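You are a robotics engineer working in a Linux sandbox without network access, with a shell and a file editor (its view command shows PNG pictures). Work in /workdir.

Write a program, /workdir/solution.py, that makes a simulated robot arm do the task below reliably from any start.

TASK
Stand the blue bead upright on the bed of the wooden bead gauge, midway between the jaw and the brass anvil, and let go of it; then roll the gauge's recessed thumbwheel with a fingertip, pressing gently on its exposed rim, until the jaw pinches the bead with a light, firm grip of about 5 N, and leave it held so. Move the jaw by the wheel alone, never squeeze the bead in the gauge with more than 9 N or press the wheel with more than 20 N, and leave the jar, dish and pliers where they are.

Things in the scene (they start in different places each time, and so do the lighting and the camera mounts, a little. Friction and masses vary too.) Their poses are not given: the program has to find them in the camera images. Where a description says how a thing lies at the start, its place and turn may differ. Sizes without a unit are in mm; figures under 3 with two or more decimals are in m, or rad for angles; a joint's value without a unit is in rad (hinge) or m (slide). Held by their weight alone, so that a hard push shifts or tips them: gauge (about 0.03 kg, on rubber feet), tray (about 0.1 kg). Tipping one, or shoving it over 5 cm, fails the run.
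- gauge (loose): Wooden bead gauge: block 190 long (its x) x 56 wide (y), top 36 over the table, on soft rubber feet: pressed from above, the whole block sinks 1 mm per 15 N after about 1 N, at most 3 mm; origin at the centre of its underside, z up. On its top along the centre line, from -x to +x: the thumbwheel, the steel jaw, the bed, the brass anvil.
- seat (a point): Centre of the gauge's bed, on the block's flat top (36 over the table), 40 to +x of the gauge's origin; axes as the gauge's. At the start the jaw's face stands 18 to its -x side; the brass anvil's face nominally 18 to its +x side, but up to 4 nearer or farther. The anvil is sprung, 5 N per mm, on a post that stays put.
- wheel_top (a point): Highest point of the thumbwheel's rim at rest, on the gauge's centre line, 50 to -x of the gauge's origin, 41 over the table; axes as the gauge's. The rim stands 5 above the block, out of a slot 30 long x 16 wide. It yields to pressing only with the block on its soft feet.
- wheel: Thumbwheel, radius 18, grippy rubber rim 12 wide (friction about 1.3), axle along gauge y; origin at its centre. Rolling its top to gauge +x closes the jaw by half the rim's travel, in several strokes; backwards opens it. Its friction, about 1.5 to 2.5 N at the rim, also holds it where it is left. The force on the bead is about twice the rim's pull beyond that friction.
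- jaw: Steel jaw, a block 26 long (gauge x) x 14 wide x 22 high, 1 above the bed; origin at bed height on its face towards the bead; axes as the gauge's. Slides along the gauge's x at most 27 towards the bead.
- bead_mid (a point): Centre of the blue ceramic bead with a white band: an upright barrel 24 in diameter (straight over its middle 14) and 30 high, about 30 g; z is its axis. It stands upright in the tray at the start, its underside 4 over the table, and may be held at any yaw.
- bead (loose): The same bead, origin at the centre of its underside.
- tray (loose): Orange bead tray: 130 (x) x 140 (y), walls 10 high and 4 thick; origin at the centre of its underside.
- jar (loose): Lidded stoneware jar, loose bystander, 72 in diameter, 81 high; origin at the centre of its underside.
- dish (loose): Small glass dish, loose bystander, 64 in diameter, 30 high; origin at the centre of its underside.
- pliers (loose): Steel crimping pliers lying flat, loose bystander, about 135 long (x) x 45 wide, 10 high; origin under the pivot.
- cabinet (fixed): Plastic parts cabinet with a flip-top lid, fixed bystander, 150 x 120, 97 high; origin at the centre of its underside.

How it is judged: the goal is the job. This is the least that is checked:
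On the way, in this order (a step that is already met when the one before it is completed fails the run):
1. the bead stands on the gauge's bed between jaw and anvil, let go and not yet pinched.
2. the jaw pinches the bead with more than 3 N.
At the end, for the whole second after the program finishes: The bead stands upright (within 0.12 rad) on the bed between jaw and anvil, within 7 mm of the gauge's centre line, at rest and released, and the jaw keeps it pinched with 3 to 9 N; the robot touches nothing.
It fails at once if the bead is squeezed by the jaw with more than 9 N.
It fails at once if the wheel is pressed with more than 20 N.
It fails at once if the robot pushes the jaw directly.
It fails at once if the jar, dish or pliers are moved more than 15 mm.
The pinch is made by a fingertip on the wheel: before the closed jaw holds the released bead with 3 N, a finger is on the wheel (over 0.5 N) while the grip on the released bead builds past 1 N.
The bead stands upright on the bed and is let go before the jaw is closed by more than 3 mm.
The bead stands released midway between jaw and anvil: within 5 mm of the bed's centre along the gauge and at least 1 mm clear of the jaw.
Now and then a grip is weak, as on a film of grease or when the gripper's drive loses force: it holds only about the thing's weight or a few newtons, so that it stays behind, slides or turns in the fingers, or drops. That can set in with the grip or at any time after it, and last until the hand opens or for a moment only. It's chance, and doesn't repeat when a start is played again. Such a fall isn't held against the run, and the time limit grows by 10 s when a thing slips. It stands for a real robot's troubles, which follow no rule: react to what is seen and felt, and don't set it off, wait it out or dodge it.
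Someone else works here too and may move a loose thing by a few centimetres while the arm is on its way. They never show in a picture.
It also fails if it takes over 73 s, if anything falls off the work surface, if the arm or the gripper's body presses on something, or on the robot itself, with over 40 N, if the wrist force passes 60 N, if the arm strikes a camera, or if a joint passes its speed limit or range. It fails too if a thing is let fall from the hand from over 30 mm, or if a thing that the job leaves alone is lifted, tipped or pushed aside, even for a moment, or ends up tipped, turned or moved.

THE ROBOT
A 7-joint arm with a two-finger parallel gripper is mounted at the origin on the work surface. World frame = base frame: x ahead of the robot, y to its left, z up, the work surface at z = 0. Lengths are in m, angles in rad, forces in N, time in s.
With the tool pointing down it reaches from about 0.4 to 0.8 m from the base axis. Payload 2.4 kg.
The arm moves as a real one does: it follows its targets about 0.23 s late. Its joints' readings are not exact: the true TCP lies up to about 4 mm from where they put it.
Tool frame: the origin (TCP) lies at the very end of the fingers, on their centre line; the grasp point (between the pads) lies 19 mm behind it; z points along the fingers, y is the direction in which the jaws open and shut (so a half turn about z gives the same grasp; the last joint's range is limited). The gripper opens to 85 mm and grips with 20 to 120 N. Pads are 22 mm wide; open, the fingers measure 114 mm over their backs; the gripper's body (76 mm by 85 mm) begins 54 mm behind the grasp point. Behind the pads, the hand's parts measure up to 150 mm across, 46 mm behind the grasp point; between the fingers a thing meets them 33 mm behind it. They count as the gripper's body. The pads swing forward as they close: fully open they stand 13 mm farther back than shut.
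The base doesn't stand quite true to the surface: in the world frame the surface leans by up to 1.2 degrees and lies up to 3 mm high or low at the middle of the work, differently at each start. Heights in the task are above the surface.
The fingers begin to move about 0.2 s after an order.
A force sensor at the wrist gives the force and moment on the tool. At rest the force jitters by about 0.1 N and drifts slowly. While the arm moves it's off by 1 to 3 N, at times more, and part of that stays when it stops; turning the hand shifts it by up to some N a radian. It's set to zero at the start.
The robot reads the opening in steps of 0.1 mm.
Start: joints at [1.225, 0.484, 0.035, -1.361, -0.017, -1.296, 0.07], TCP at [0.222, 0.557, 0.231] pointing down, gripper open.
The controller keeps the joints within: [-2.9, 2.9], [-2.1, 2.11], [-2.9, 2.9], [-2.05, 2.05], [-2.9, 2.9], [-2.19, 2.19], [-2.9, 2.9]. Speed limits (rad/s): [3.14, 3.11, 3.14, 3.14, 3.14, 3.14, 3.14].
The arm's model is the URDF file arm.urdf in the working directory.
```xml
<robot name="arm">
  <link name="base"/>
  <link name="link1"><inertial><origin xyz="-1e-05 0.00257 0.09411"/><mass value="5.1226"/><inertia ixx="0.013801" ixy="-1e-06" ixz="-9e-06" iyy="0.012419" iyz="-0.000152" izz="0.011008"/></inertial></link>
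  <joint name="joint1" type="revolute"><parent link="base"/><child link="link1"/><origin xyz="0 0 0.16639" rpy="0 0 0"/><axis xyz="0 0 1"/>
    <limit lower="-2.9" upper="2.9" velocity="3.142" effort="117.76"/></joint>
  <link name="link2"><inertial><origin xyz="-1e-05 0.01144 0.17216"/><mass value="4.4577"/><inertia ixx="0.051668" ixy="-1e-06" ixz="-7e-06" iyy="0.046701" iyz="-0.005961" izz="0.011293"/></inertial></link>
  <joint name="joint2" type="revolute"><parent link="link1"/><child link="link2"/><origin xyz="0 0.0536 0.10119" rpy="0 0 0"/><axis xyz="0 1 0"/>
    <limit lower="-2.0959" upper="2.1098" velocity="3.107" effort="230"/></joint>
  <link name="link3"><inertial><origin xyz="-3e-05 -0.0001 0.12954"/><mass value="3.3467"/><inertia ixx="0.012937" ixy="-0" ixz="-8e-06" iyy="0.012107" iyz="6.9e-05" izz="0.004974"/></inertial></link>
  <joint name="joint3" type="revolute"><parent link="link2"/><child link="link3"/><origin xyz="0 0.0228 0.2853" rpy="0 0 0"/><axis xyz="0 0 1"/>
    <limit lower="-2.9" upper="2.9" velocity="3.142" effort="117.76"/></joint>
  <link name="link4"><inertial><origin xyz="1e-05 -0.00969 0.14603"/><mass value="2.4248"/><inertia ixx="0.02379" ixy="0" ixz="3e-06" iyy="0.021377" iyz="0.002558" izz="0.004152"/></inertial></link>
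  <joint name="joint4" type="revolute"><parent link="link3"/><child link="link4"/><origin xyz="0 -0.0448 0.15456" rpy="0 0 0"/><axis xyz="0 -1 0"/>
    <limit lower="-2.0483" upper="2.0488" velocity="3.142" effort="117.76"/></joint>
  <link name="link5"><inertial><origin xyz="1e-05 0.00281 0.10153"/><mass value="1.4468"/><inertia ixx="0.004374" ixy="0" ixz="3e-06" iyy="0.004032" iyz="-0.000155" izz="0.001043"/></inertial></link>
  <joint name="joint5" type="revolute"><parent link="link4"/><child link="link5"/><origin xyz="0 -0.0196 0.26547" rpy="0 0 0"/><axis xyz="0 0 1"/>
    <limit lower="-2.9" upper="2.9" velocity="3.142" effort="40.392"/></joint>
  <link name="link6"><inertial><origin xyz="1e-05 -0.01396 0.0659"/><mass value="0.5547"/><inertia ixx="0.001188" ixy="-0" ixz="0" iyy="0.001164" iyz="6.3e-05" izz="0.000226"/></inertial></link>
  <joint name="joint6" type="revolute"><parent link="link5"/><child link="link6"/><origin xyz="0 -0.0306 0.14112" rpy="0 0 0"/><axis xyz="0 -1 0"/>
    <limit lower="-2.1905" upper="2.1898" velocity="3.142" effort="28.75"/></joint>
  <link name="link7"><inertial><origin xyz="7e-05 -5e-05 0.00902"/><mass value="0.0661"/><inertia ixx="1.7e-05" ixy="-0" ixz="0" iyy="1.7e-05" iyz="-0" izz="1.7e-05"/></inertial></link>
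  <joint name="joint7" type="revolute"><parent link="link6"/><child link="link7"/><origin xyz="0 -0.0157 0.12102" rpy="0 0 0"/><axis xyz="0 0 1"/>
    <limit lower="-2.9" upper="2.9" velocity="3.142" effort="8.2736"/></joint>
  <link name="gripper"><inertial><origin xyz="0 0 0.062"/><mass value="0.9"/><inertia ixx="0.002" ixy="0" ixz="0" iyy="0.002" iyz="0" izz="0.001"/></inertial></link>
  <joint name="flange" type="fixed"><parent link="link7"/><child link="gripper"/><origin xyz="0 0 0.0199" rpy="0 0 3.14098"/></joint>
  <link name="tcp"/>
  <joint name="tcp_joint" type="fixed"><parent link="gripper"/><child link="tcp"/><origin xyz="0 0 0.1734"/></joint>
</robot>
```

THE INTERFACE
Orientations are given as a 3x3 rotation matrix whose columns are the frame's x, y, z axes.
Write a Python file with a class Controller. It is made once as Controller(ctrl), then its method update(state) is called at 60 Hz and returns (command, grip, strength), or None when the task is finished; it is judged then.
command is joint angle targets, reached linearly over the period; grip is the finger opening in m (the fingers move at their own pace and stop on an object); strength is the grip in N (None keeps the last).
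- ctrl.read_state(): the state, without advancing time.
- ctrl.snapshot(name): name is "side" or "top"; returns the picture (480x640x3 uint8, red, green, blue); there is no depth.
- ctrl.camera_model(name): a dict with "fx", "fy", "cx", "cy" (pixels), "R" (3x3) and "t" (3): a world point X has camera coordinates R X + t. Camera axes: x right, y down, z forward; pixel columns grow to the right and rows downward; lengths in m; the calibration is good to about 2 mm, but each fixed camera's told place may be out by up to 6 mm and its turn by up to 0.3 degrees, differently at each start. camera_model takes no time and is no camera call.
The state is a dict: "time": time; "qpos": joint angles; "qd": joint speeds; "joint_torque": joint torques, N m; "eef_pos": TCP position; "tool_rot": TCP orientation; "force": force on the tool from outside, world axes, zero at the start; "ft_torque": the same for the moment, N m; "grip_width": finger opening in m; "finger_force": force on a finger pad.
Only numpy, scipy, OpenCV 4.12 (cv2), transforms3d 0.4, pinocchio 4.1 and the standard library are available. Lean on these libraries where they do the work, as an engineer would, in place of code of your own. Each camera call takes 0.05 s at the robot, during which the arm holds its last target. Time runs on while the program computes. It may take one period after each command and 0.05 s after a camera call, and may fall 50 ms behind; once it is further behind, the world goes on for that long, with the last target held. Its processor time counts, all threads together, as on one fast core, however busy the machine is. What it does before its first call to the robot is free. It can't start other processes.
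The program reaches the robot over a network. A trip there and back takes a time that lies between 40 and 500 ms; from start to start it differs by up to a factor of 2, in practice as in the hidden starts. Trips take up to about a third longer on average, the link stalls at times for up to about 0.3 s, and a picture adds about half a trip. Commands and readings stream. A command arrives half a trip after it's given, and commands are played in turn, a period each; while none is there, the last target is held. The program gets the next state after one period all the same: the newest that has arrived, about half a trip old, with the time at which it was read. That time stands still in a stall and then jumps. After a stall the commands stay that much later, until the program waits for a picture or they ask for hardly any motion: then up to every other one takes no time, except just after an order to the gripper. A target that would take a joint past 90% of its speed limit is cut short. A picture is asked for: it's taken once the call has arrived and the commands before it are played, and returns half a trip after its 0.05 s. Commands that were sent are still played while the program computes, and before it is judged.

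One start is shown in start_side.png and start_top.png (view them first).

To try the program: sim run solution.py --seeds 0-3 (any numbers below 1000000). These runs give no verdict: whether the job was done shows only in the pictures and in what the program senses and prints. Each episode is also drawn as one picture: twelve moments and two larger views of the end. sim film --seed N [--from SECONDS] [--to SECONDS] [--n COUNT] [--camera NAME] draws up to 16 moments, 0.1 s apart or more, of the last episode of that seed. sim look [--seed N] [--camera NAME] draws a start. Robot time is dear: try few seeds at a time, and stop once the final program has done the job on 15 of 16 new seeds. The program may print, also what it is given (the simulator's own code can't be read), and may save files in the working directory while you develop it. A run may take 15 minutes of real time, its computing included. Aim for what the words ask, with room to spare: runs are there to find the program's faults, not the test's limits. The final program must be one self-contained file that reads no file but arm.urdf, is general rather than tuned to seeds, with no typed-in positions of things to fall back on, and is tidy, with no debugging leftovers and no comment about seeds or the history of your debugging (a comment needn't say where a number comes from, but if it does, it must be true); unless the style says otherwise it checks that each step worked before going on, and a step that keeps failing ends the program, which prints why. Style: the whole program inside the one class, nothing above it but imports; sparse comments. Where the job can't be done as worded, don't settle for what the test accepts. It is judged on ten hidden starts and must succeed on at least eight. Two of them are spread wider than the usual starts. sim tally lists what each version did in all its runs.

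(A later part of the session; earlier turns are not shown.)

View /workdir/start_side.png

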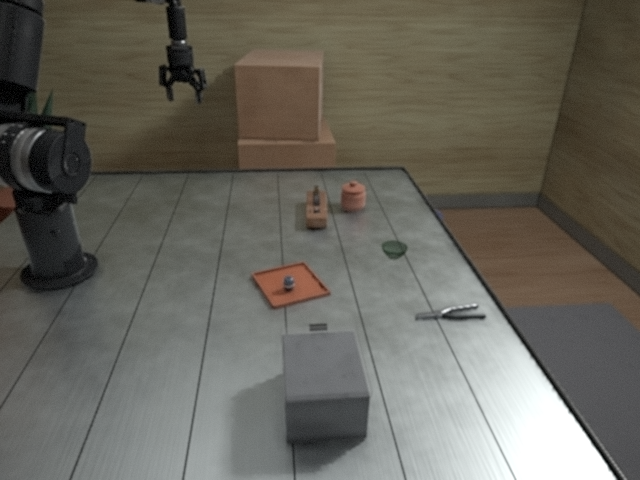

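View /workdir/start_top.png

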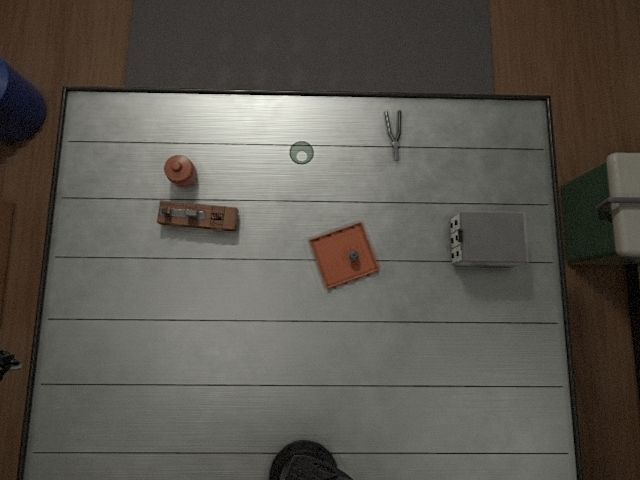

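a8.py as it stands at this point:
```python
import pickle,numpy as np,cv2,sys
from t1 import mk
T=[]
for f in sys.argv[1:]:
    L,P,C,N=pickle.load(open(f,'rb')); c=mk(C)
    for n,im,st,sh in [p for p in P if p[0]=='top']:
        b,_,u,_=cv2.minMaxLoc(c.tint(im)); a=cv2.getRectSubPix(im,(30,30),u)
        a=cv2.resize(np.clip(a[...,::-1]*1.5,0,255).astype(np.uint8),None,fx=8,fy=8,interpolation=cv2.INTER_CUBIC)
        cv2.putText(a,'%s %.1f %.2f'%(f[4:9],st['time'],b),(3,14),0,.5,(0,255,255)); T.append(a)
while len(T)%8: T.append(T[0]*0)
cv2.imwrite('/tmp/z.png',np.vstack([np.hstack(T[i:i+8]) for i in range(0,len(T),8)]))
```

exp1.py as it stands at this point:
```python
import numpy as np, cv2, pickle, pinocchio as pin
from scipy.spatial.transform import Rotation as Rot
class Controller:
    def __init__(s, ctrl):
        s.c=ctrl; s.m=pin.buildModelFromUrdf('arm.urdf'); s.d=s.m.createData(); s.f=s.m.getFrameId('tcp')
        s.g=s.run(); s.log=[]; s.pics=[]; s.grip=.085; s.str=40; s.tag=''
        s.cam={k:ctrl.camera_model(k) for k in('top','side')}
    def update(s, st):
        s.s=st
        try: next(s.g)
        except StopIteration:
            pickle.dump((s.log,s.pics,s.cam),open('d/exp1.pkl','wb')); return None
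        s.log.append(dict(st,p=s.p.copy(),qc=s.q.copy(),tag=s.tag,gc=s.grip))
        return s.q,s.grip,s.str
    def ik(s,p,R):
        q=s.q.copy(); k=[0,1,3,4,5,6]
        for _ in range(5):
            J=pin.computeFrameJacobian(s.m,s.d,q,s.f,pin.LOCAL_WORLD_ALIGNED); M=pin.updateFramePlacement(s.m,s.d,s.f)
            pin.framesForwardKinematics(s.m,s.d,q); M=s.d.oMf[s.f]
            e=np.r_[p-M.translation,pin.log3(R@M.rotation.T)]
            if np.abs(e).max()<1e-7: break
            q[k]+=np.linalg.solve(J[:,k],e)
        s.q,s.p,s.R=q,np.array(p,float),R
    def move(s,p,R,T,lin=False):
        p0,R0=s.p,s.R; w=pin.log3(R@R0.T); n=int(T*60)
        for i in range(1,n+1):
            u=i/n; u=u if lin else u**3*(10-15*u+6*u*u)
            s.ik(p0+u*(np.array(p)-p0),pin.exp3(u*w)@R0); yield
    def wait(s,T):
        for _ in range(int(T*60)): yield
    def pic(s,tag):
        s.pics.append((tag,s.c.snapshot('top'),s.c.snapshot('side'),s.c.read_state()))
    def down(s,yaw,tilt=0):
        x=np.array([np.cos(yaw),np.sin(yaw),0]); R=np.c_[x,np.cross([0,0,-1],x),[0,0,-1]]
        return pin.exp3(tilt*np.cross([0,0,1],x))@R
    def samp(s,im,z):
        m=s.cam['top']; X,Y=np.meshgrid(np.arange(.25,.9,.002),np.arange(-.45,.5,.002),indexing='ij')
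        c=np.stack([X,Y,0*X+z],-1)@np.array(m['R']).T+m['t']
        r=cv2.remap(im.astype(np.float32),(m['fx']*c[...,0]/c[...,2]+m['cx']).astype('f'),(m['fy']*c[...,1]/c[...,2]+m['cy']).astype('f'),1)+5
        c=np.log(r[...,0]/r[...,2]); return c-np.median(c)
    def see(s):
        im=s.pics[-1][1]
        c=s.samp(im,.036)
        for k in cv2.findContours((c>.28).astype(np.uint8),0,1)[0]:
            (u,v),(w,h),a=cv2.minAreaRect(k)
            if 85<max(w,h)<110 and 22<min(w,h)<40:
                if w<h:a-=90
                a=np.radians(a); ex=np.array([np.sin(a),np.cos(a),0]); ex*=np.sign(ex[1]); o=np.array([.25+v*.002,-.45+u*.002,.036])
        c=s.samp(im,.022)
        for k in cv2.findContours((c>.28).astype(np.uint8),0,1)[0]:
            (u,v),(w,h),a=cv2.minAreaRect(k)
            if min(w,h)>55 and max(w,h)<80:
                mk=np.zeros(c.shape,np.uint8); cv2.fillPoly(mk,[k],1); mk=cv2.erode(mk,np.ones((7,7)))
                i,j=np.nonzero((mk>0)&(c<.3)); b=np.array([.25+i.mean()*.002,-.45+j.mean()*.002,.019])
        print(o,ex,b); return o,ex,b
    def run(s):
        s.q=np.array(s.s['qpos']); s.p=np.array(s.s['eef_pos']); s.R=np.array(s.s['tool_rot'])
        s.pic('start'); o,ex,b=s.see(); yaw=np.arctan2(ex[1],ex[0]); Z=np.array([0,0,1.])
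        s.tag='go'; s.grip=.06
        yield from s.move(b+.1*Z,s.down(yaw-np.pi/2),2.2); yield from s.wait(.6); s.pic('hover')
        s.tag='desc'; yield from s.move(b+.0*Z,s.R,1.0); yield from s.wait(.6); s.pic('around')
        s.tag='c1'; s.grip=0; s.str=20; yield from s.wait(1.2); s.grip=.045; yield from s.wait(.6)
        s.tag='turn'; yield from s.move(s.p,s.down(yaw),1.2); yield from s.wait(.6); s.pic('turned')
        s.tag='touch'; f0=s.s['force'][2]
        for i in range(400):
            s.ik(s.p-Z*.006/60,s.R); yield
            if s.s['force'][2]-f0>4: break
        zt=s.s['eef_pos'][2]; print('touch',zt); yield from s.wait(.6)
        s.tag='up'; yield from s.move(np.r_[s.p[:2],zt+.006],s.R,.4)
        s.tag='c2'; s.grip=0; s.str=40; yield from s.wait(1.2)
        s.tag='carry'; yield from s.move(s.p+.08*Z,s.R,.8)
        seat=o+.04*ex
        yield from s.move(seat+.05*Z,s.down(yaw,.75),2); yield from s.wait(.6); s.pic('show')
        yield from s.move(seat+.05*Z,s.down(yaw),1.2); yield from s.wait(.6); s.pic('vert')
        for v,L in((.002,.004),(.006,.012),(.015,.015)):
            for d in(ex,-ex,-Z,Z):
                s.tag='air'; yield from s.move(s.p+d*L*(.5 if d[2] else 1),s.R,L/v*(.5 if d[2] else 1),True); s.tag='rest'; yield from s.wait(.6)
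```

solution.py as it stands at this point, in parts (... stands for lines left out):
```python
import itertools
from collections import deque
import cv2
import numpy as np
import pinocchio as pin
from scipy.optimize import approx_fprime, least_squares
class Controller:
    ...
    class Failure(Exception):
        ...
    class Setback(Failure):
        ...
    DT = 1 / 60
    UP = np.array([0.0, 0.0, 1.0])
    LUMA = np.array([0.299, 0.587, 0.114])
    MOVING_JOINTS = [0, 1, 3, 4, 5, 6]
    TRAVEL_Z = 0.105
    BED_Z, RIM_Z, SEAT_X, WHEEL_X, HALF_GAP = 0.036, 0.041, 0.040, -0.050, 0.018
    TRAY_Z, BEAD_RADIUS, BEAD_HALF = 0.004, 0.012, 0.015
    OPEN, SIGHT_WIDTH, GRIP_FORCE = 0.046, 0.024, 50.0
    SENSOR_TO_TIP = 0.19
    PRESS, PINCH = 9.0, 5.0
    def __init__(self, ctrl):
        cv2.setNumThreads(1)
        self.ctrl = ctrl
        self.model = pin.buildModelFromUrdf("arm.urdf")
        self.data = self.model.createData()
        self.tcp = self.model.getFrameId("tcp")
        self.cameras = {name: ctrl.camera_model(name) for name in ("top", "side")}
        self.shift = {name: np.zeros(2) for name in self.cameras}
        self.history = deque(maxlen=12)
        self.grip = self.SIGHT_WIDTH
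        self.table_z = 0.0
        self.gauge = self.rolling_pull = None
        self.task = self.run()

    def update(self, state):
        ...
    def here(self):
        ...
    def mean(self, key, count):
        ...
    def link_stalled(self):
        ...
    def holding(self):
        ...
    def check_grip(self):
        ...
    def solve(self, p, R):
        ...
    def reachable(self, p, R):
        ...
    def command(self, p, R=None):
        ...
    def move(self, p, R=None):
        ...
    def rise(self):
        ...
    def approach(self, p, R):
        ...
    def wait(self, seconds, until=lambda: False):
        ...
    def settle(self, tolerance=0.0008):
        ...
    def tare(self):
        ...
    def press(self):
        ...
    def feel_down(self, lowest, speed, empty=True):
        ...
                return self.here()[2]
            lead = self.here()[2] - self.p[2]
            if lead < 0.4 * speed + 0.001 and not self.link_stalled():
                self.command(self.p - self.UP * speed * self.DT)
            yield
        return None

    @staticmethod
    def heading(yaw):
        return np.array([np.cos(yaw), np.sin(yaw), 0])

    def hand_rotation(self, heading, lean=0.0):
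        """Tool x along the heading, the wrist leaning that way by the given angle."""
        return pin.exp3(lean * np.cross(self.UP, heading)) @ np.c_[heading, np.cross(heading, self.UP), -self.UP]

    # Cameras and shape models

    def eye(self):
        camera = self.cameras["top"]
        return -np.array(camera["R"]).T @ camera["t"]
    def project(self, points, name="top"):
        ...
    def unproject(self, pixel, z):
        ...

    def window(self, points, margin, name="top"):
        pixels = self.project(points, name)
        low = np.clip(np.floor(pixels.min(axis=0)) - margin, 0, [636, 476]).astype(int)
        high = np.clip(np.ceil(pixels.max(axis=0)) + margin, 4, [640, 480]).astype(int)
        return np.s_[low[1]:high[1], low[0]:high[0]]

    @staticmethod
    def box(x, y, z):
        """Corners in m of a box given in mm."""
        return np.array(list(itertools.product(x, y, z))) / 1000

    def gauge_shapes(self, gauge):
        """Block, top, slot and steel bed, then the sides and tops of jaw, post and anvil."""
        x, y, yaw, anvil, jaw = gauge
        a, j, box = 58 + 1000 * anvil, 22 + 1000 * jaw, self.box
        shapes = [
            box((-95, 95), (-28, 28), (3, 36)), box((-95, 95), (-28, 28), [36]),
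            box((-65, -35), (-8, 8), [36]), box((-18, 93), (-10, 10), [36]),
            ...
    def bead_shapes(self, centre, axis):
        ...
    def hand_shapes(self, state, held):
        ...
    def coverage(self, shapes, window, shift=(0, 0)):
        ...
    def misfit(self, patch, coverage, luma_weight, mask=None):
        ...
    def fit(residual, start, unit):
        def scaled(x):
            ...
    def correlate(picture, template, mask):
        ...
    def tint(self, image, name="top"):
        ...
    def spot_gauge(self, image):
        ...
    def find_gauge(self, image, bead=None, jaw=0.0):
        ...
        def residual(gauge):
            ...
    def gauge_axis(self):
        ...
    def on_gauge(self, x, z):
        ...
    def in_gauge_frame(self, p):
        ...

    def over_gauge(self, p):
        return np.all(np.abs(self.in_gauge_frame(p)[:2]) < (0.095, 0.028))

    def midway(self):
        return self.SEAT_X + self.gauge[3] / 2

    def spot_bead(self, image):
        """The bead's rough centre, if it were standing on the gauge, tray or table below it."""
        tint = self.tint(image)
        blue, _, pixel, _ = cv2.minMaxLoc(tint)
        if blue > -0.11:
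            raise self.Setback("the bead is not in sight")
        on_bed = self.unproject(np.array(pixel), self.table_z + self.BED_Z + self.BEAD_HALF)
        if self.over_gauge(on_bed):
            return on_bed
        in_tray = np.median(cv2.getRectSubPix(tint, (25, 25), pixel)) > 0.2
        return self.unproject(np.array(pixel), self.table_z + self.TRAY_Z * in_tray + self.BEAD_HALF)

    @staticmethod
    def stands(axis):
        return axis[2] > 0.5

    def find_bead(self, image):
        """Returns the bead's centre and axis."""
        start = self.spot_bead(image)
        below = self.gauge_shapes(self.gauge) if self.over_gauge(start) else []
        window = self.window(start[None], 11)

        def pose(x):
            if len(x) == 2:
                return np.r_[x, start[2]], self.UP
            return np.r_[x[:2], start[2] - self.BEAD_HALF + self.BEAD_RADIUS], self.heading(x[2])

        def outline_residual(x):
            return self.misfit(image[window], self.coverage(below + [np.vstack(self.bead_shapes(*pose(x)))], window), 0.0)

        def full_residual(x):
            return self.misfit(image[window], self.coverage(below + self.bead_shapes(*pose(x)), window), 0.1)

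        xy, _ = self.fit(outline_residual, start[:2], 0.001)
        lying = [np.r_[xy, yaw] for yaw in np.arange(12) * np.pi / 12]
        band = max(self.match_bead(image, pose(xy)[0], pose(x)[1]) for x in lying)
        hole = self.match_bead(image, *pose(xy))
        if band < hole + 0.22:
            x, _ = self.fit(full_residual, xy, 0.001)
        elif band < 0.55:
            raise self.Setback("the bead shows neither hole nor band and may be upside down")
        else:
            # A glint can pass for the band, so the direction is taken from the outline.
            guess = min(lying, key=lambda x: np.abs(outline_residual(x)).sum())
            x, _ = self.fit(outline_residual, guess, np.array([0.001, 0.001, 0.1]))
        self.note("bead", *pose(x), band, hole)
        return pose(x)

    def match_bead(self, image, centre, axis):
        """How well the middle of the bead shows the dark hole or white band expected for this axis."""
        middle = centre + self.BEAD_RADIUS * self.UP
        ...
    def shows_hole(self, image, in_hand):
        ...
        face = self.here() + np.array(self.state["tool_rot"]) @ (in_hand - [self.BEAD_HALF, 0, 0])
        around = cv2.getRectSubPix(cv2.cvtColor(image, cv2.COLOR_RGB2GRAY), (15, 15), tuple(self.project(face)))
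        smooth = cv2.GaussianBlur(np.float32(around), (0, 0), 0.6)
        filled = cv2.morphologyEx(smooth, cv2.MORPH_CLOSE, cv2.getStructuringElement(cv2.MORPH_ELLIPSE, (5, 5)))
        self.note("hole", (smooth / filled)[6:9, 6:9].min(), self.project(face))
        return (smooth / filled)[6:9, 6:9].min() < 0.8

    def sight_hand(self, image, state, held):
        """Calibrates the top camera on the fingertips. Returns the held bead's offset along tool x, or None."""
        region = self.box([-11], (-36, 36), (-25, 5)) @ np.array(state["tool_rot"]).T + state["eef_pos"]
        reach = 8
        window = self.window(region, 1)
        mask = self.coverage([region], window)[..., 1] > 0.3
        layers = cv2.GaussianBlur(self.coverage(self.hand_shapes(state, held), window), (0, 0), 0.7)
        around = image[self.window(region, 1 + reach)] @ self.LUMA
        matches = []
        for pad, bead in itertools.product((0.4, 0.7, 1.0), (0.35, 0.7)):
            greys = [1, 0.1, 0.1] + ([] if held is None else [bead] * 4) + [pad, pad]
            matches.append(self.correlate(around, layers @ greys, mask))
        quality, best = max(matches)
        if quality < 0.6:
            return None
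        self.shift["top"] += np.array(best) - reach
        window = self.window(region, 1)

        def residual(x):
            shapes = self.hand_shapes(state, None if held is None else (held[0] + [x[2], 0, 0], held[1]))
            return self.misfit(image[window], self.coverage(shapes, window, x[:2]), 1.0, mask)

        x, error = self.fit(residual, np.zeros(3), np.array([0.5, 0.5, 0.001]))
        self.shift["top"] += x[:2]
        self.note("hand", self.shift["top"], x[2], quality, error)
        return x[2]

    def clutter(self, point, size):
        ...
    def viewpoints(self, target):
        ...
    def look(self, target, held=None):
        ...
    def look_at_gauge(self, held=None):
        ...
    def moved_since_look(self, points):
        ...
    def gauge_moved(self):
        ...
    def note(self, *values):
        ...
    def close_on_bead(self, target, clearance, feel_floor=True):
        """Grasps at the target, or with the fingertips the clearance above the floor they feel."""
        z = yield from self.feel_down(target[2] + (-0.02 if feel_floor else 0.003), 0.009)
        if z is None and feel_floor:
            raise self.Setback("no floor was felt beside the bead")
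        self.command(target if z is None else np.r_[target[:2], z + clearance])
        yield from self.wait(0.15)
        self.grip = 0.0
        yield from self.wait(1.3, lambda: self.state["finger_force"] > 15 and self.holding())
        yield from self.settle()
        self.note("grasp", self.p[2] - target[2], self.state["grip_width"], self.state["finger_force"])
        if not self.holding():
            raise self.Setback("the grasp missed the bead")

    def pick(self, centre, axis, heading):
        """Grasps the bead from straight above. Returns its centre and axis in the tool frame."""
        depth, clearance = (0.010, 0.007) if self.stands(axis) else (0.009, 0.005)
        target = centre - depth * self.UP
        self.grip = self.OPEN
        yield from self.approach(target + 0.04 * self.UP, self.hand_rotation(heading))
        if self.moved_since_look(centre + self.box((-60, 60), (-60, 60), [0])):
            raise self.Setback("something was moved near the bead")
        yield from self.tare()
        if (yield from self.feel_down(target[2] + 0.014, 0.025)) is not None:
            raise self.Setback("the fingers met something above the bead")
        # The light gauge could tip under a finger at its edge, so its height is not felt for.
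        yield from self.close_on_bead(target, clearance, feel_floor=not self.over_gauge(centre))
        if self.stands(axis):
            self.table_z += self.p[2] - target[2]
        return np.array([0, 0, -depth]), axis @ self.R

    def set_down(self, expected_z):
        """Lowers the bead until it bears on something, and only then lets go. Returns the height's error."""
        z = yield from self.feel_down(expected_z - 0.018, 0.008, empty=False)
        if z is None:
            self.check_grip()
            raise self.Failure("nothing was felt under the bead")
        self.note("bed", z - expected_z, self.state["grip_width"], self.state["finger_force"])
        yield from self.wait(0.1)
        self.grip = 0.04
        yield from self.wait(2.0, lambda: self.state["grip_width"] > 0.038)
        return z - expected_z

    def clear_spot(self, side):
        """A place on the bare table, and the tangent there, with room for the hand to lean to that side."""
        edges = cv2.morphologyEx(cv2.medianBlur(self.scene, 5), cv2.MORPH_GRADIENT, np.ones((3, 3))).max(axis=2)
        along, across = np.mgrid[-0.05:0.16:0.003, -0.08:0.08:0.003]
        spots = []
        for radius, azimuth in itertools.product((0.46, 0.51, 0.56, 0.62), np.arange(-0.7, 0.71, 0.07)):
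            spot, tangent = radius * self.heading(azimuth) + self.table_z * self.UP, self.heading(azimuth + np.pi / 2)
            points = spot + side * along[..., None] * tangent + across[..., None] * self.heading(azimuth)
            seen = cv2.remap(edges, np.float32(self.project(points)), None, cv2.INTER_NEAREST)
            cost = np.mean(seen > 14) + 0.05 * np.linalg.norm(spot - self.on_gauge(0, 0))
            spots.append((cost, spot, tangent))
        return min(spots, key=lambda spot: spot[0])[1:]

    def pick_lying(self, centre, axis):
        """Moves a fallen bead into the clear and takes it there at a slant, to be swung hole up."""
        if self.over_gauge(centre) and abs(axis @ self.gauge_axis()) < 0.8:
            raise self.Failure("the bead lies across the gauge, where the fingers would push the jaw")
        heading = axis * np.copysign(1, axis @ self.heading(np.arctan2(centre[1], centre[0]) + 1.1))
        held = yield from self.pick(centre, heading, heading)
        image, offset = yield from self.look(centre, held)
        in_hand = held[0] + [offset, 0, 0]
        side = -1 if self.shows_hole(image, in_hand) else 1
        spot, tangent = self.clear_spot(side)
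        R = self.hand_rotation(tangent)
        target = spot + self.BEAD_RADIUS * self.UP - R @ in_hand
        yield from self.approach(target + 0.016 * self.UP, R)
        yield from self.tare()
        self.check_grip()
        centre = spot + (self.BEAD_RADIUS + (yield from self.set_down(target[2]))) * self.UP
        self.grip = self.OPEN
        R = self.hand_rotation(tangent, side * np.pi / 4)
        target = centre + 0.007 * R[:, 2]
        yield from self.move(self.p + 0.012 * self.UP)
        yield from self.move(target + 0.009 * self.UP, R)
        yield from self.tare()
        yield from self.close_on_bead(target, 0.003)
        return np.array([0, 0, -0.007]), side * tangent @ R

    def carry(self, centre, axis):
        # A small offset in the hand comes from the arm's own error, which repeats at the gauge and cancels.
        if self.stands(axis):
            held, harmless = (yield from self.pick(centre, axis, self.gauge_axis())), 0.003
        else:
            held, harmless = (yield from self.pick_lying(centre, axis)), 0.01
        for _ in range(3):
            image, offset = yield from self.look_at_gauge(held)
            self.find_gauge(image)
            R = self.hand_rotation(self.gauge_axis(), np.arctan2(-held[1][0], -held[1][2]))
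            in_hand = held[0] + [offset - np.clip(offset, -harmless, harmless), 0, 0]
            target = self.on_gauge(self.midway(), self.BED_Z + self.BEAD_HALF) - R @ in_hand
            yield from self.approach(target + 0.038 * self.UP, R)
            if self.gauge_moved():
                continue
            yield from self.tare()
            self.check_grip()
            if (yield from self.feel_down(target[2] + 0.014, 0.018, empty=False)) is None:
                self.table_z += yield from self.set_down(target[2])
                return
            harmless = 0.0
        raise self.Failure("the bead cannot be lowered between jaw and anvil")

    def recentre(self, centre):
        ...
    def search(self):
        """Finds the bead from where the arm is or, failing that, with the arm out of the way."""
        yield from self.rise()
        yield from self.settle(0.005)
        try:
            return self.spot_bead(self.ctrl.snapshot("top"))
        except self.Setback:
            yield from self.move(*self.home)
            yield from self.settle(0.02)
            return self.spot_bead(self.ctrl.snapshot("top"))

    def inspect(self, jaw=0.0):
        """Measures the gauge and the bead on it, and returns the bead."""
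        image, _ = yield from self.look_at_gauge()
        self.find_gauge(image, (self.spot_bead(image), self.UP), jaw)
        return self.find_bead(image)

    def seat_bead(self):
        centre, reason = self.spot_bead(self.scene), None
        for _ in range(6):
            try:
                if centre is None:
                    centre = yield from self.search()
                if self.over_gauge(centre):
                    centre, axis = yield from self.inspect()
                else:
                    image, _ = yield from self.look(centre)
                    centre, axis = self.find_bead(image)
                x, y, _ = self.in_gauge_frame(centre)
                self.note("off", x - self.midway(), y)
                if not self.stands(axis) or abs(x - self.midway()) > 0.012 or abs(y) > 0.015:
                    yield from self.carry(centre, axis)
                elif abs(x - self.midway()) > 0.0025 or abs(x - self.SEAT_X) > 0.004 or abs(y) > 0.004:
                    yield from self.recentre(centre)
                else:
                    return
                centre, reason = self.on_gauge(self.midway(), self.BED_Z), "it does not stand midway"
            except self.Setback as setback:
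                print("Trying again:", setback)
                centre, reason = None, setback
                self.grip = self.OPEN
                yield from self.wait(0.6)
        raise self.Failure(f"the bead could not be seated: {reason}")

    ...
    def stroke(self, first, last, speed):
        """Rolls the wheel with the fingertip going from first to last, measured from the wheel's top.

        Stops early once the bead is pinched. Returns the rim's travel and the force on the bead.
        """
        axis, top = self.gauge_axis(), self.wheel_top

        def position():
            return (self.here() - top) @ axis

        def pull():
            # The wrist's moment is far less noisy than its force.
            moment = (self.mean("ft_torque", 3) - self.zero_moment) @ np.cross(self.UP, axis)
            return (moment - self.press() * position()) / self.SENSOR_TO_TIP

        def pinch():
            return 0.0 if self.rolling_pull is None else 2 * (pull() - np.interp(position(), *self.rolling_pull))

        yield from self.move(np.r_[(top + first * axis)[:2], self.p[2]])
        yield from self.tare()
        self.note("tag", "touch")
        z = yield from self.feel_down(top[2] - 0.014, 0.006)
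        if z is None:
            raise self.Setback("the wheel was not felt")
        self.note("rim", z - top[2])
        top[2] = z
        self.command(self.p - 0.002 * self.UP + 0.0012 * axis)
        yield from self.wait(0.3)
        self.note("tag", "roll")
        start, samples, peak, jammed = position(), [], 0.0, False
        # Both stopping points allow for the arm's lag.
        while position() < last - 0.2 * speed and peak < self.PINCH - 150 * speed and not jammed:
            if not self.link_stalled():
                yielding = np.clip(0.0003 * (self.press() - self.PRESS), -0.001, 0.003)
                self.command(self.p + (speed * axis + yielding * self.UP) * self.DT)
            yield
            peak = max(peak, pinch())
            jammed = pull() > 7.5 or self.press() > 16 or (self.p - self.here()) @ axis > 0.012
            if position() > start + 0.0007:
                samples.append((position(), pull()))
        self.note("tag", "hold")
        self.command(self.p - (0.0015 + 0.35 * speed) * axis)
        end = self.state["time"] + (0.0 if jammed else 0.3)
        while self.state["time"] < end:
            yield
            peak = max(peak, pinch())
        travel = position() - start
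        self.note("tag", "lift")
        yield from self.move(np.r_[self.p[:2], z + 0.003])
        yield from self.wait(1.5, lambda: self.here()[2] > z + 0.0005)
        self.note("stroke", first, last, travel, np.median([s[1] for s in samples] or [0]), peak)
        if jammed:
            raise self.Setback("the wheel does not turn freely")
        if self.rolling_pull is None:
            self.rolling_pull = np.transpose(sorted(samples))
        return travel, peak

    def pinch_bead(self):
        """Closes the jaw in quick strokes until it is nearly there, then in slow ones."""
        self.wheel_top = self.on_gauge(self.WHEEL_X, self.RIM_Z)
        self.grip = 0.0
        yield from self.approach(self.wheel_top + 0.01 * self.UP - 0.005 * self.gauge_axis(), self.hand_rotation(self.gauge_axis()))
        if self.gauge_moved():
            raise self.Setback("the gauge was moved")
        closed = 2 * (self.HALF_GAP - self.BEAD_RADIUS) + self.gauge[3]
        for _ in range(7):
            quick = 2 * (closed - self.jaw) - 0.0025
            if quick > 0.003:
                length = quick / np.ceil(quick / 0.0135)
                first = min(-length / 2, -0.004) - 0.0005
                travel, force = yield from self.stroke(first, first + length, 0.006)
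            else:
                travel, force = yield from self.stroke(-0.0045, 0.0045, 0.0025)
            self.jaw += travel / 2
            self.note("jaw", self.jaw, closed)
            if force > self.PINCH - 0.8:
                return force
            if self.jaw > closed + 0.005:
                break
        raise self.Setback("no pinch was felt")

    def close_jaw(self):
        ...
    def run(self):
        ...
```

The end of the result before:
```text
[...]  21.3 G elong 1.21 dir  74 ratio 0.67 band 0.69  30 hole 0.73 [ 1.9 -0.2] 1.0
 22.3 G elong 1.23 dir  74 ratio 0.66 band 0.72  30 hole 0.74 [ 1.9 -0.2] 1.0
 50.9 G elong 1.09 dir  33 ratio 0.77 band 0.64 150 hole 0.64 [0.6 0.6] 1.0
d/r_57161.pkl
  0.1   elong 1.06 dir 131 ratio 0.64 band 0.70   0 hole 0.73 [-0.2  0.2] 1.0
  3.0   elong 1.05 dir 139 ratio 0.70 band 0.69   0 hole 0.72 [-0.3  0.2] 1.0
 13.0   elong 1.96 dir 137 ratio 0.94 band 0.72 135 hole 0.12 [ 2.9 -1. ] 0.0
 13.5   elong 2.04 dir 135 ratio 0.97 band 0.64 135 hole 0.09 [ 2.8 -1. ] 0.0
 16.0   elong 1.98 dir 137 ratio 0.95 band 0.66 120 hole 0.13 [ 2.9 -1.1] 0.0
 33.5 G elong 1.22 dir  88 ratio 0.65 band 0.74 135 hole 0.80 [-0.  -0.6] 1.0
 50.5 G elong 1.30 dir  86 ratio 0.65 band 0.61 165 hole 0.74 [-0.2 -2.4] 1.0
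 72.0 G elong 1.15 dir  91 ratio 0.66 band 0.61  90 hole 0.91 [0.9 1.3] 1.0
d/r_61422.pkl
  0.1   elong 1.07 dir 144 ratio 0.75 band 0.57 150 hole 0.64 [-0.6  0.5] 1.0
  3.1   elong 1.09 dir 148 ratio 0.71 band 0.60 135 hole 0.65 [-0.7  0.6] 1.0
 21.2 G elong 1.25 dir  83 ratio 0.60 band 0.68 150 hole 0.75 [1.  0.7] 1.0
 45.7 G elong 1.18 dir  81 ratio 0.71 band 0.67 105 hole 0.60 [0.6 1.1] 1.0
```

```bash
cd /workdir; python3 - <<'E'
s=open('solution.py').read()
def rep(a,b):
    global s
    assert a in s,a
    s=s.replace(a,b)
a=s.index('    def spot_bead'); b=s.index('    def sight_hand')
s=s[:a]+'''    def spot_bead(self, image):
        """The blue patch's centre, as of a bead standing on what is below it, its elongation and its direction."""
        tint = self.tint(image)
        blue, _, pixel, _ = cv2.minMaxLoc(tint)
        if blue > -0.125:
            raise self.Setback("the bead is not in sight")
        patch = cv2.getRectSubPix(tint, (23, 23), pixel)
        m = cv2.moments(np.clip(patch / blue - 0.25, 0, 0.5))
        middle = np.array([m["m10"], m["m01"]]) / m["m00"] + pixel - 11
        spread, directions = np.linalg.eigh([[m["mu20"], m["mu11"]], [m["mu11"], m["mu02"]]])
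        on_bed = self.over_gauge(self.unproject(middle, self.table_z + self.BED_Z + self.BEAD_HALF))
        z = self.table_z + self.BEAD_HALF + (self.BED_Z if on_bed else self.TRAY_Z * (np.median(patch) > 0.2))
        # The camera sees mostly the bead's upper part.
        seen, ahead = (self.unproject(point, z + 0.005) for point in (middle, middle + directions[:, 1]))
        return np.r_[seen[:2], z], np.sqrt(spread[1] / spread[0]), (ahead - seen) / np.linalg.norm(ahead - seen)

    def shows_hole(self, image, face):
        """Whether there is a dark spot at this point; only the bead's top has one."""
        around = cv2.getRectSubPix(cv2.cvtColor(image, cv2.COLOR_RGB2GRAY), (15, 15), tuple(self.project(face)))
        smooth = cv2.GaussianBlur(np.float32(around) + 1, (0, 0), 0.6)
        filled = cv2.morphologyEx(smooth, cv2.MORPH_CLOSE, cv2.getStructuringElement(cv2.MORPH_ELLIPSE, (5, 5)))
        self.note("hole", (smooth / filled)[6:9, 6:9].min())
        return (smooth / filled)[6:9, 6:9].min() < 0.86

    def find_bead(self, image):
        """Returns the bead's centre and axis."""
        centre, elongation, direction = self.spot_bead(image)
        hole = self.shows_hole(image, centre + self.BEAD_HALF * self.UP)
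        self.note("bead", centre, elongation)
        if elongation > (1.7 if hole else 1.45):
            return centre - (self.BEAD_HALF - self.BEAD_RADIUS) * self.UP, direction
        if self.over_gauge(centre):
            window, gauge = self.window(centre[None], 11), self.gauge_shapes(self.gauge)

            def residual(xy):
                shapes = gauge + self.bead_shapes(np.r_[xy, centre[2]], self.UP)
                return self.misfit(image[window], self.coverage(shapes, window), 0.1)

            centre = np.r_[self.fit(residual, centre[:2], 0.001)[0], centre[2]]
        return centre, -self.UP if self.may_have_fallen and not hole else self.UP

    @staticmethod
    def upright(axis):
        return axis[2] > 0.5

'''+s[b:]
a=s.index('    def clear_spot'); b=s.index('    def carry')
s=s[:a]+'''    def clear_spot(self, behind, ahead):
        """A place on the bare table, and the tangent there, with this much room along the tangent."""
        edges = cv2.morphologyEx(cv2.medianBlur(self.scene, 5), cv2.MORPH_GRADIENT, np.ones((3, 3))).max(axis=2)
        along, across = np.mgrid[-behind:ahead:0.003, -0.08:0.08:0.003]
        spots = []
        for radius, azimuth in itertools.product((0.46, 0.51, 0.56, 0.62), np.arange(-0.7, 0.71, 0.07)):
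            spot, tangent = radius * self.heading(azimuth) + self.table_z * self.UP, self.heading(azimuth + np.pi / 2)
            points = spot + along[..., None] * tangent + across[..., None] * self.heading(azimuth)
            seen = cv2.remap(edges, np.float32(self.project(points)), None, cv2.INTER_NEAREST)
            spots.append((np.mean(seen > 14) + 0.05 * np.linalg.norm(spot - self.on_gauge(0, 0)), spot, tangent))
        return min(spots, key=lambda spot: spot[0])[1:]

    def regrasp(self, held, floor, R_down, R_up, margin):
        """Sets the held bead on the floor point and takes it again with the hand turned. Returns the new hold."""
        axis = R_down @ held[1]
        centre = floor + (self.BEAD_HALF if abs(axis[2]) > 0.5 else self.BEAD_RADIUS) * self.UP
        target = centre - R_down @ held[0]
        yield from self.move(np.r_[target[:2], self.p[2]], R_down)
        yield from self.move(target + margin * self.UP)
        yield from self.tare()
        self.check_grip()
        error = yield from self.set_down(target[2])
        floor[2] += error
        target = centre + error * self.UP + 0.007 * R_up[:, 2]
        yield from self.move(self.p + 0.007 * self.UP)
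        yield from self.move(target + 0.005 * self.UP, R_up)
        yield from self.tare()
        yield from self.close_on_bead(target, 0.003, feel_floor=abs(axis[2]) < 0.5)
        return np.array([0, 0, -0.007]), axis @ R_up

    def pick_fallen(self, centre, axis):
        """Moves a lying or upturned bead into the clear and takes it at a slant, ready to be swung hole up."""
        lying = abs(axis[2]) < 0.5
        if lying and self.over_gauge(centre) and abs(axis @ self.gauge_axis()) < 0.8:
            raise self.Failure("the bead lies across the gauge, where the fingers would push the jaw")
        heading = axis if lying else self.gauge_axis()
        heading = heading * np.copysign(1, heading @ self.heading(np.arctan2(centre[1], centre[0]) + 1.1))
        in_hand, axis = yield from self.pick(centre, axis, heading)
        if lying:
            image, offset = yield from self.look(centre, (in_hand, axis))
            in_hand[0] += offset
            near_end = self.here() + np.array(self.state["tool_rot"]) @ (in_hand - [self.BEAD_HALF, 0, 0])
            side = -1 if self.shows_hole(image, near_end) else 1
            axis = np.array([side, 0.0, 0.0])
            spot, tangent = self.clear_spot(*(0.05, 0.16)[::side])
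        else:
            side = -1
            spot, tangent = self.clear_spot(0.16, 0.16)
            yield from self.rise()
        straight, slanted, opposite = (self.hand_rotation(tangent, lean * np.pi / 4) for lean in (0, side, -side))
        held = yield from self.regrasp((in_hand, axis), spot, straight, slanted, 0.013)
        if not lying:
            yield from self.move(self.p + 0.015 * self.UP)
            held = yield from self.regrasp(held, spot, opposite, slanted, 0.007)
        return held

'''+s[b:]
rep('(0.010, 0.007) if self.stands(axis) else','(0.010, 0.007) if abs(axis[2]) > 0.5 else')
rep('''        if self.stands(axis):
            self.table_z +=''','''        if not self.may_have_fallen:
            self.table_z +=''')
s=s.replace('self.stands(','self.upright(').replace('pick_lying','pick_fallen')
rep('return self.spot_bead(self.ctrl.snapshot("top"))','return self.spot_bead(self.ctrl.snapshot("top"))[0]')
rep('self.spot_bead(self.scene), None','self.spot_bead(self.scene)[0], None')
rep('(self.spot_bead(image), self.UP)','(self.spot_bead(image)[0], self.UP)')
rep('''                centre, reason = None, setback
''','''                centre, reason, self.may_have_fallen = None, setback, True
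''')
rep('''        self.task = self.run()''','''        self.may_have_fallen = False
        self.task = self.run()''')
rep('''    @staticmethod
    def correlate(picture, template, mask):
        """The best normalised correlation and where it is."""
        scores = cv2.matchTemplate(np.float32(picture), np.float32(template), cv2.TM_CCOEFF_NORMED, mask=np.float32(mask))
        return cv2.minMaxLoc(np.nan_to_num(scores, posinf=0))[1::2]

''','')
rep('''            matches.append(self.correlate(around, layers @ greys, mask))
''','''            scores = cv2.matchTemplate(around, np.float32(layers @ greys), cv2.TM_CCOEFF_NORMED, mask=np.float32(mask))
            matches.append(cv2.minMaxLoc(np.nan_to_num(scores, posinf=0))[1::2])
''')
rep('around = image[self.window(region, 1 + reach)] @ self.LUMA','around = np.float32(image[self.window(region, 1 + reach)] @ self.LUMA)')
rep('else 0.003), 0.009)','else 0.003), 0.011)')
rep('''        self.grip = 0.04
''','''        self.grip = self.OPEN
''')
rep('self.state["grip_width"] > 0.038)','self.state["grip_width"] > 0.036)')
rep('self.feel_down(top[2] - 0.014, 0.006)','self.feel_down(top[2] - 0.014, 0.007)')
rep('- self.jaw) - 0.0025','- self.jaw) - 0.0018')
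rep('first + length, 0.006)','first + length, 0.007)'); rep('0.0045, 0.0025)','0.005, 0.003)')
rep('''        for _ in range(6):
            try:
                if centre''','''        for _ in range(5):
            try:
                if centre''')
open('solution.py','w').write(s)
E
cat > flip.txt <<'E'

Logged=Controller
class Controller(Logged):
    first=True
    def carry(s,centre,axis):
        if not s.first: return (yield from super().carry(centre,axis))
        s.first=False
        held=yield from s.pick(centre,axis,s.gauge_axis())
        yield from s.move(s.p+.05*s.UP)
        yield from s.wait(.3)
        s.may_have_fallen=True
        s.pick_orig=s.pick
        def fake(c,a,h):
            s.pick=s.pick_orig
            return held[0],np.array([0,0,1.])
            yield
        s.pick=fake
        h=yield from s.pick_fallen(centre,-s.UP)
        yield from s.rise()
        im,off=yield from s.look_at_gauge(h)
        raise s.Failure('flip test over')
E
cat solution.py wrap.txt drop.txt > devdrop.py; cat solution.py wrap.txt flip.txt > devflip.py; sed -i 's/st\[.time.\]>72 and len(s.L)%30==0/st["time"]>72 and len(s.L)%150==0/' devdrop.py wrap.txt
sim run devdrop.py --seeds 7,10,12 > /tmp/o; sim run devflip.py --seeds 9 >> /tmp/o; grep -v -e ' rim ' -e ' jaw 0' -e ' new 0' /tmp/o; python3 a8.py $(grep -o 'd/r_.*pkl' /tmp/o | uniq)
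```

View /tmp/z.png

```text
seed 7: ran (77.53 s, 1.41 s of it while the program computed)
  peaks (forces smoothed over 0.04 s; joint_speed as a share of its limit): {'wrist_N': 13.49, 'joint_speed': 0.83}
  printed:
    0.0 gauge [0.4537 0.233  1.3756 0.0012 0.0005] 2.5745
    2.9 hand [1.6895 1.7573] 0.0 0.9507 3.7795
    2.9 hole 0.6698
    2.9 bead [ 0.5651 -0.2074  0.019 ] 1.0644
    2.9 off -0.4511 -0.1946
    9.2 grasp -0.0022 0.022 48.8973
    drop after 0.8419174016936267
    Trying again: the bead slipped from the fingers
    13.4 hand [1.5058 1.7355] 0.0 0.942 4.8504
    13.4 hole 0.9917
    13.4 bead [ 0.6044 -0.2202  0.0168] 1.0782
    13.4 off -0.456 -0.2357
    19.5 grasp -0.0002 0.0228 48.6979
    24.2 bed 0.0044 0.0221 49.592
    27.4 grasp 0.0 0.022 47.5885
    31.4 bed 0.0019 0.0214 51.5092
    36.1 grasp -0.0017 0.0221 49.5389
    38.9 hand [2.9227 1.1333] 0.0027 0.8538 6.7574
    38.9 gauge [0.4561 0.2411 1.376  0.0011 0.0003] 2.9044
    44.4 bed 0.0034 0.0221 51.91
    47.2 hand [2.6363 1.028 ] 0.0 0.9388 3.9358
    47.2 gauge [ 0.4553  0.2395  1.3771  0.0011 -0.0001] 2.8265
    47.2 hole 0.6552
    47.2 bead [0.4634 0.283  0.0522] 1.1978
    47.2 off 0.003 0.0
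    52.5 grasp 0.0 0.0222 52.1516
    54.3 bed -0.0001 0.0222 49.8505
    57.2 hand [2.4841 1.0739] 0.0 0.9401 4.1023
    57.2 gauge [0.4555 0.2391 1.3773 0.0011 0.0005] 2.8677
    57.2 hole 0.6196
    57.2 bead [0.4626 0.2796 0.0522] 1.2288
    57.2 off 0.0002 0.0006
    64.6 stroke -0.0066 0.0056 0.0117 2.9555 0.0
    69.1 stroke -0.0068 0.0058 0.012 3.0511 0.4735
    73.4 stroke -0.0045 0.005 0.0034 4.17 5.079
    d/r_57161.pkl
    75.7 hand [2.7045 1.0995] 0.0 0.9402 4.118
    75.7 gauge [0.4555 0.2396 1.3771 0.0011 0.0144] 2.9101
    75.7 hole 0.6076
    75.7 bead [0.4636 0.2879 0.0522] 1.1295
    75.7 end -0.0015 0.0009 0.0144 0.0135
    Done: the jaw holds the bead with about 5.1 N.
    d/r_57161.pkl
seed 10: ran (18.89 s, 0.45 s of it while the program computed)
  peaks (forces smoothed over 0.04 s; joint_speed as a share of its limit): {'wrist_N': 22.65, 'joint_speed': 0.64}
  printed:
    0.0 gauge [ 0.6151 -0.2385  1.3239 -0.0016 -0.0002] 2.5832
    2.6 hand [0.5309 1.8144] 0.0 0.936 5.6015
    2.6 hole 0.7941
    2.6 bead [0.4833 0.0523 0.019 ] 1.1787
    2.6 off 0.2106 0.1989
    8.6 grasp 0.0034 0.0221 48.9042
    drop after 1.695431803028987
    10.9 hand [-2.2103 -6.5006] -0.0057 0.7113 11.4147
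    10.9 gauge [ 0.5985 -0.2439  1.3242 -0.002  -0.0003] 2.8742
    Trying again: the bead slipped from the fingers
    16.4 hand [0.854  2.6136] 0.0 0.817 8.171
    16.4 hole 0.8826
    16.4 bead [ 0.8189 -0.2054  0.0184] 1.4243
    16.4 off 0.0521 -0.2044
    Giving up: the arm cannot reach [ 0.817 -0.203  0.105]
    d/r_43730.pkl
seed 12: ran (56.48 s, 1.08 s of it while the program computed)
  peaks (forces smoothed over 0.04 s; joint_speed as a share of its limit): {'wrist_N': 18.64, 'joint_speed': 0.48}
  printed:
    0.0 gauge [0.445  0.2053 1.3422 0.0039 0.0011] 2.5501
    2.9 hand [-0.4206  1.4882] 0.0 0.8158 7.1947
    2.9 hole 0.6709
    2.9 bead [ 0.5718 -0.0615  0.019 ] 1.058
    2.9 off -0.2731 -0.1839
    9.1 grasp 0.0012 0.0221 49.1051
    drop after 1.7180187668001055
    Trying again: the bead slipped from the fingers
    13.1 hand [-0.3934 -0.5035] 0.0 0.9165 6.6794
    13.1 hole 0.6861
    13.1 bead [0.3989 0.3457 0.0162] 1.1507
    13.1 off 0.0843 0.0768
    20.0 grasp -0.006 0.022 48.9036
    22.3 hand [-0.5762  0.1921] 0.0047 0.8116 12.0482
    22.3 gauge [0.4454 0.204  1.3435 0.0036 0.0007] 3.2768
    28.7 bed -0.005 0.022 49.3541
    31.7 hand [-0.3902 -0.1538] 0.0 0.947 5.464
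    31.7 gauge [0.4451 0.2055 1.3444 0.0036 0.0004] 2.8752
    31.7 hole 0.6343
    31.7 bead [0.4535 0.2464 0.0472] 1.4135
    31.7 off -0.0001 0.0002
    39.0 stroke -0.0054 0.0044 0.0097 2.9488 0.0
    43.1 stroke -0.0054 0.0044 0.0094 2.9407 0.0659
    47.4 stroke -0.0056 0.0046 0.0098 2.9884 0.1984
    52.3 stroke -0.0045 0.005 0.0048 3.4961 5.0866
    54.6 hand [-0.3003 -0.095 ] 0.0 0.9412 5.7095
    54.6 gauge [0.4452 0.2057 1.3439 0.0036 0.0172] 2.8505
    54.6 hole 0.6337
    54.6 bead [0.4561 0.2545 0.0472] 1.1375
    54.6 end -0.0029 -0.0004 0.0172 0.0168
    Done: the jaw holds the bead with about 5.1 N.
    d/r_47745.pkl
seed 7 drawn, picture: /workdir/pics/film_29_7.png
seed 10 drawn, picture: /workdir/pics/film_29_10.png
seed 12 drawn, picture: /workdir/pics/film_29_12.png
3 run
seed 9: ran (31.49 s, 0.42 s of it while the program computed)
  peaks (forces smoothed over 0.04 s; joint_speed as a share of its limit): {'wrist_N': 19.88, 'joint_speed': 0.74}; upsets: ['gauge was moved 22 mm at 1.8 s']
  printed:
    0.0 gauge [0.646  0.1231 1.7607 0.0025 0.0002] 2.5246
    2.8 hand [-0.2741 -1.3198] 0.0 0.9333 4.3967
    2.8 hole 0.6662
    2.8 bead [ 0.558  -0.1366  0.019 ] 1.1627
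    2.8 off -0.2797 0.1354
    8.9 grasp 0.0002 0.0221 49.0489
    14.9 bed -0.0019 0.0221 49.9643
    18.2 grasp 0.0 0.0229 20.6536
    22.3 bed 0.0005 0.022 49.8227
    27.1 grasp 0.0001 0.0218 49.8733
    29.9 hand [ 0.7876 -1.9772] -0.0001 0.7437 7.9684
    Giving up: flip test over
    d/r_25133.pkl
seed 9 drawn, picture: /workdir/pics/film_30_9.png
1 run
```

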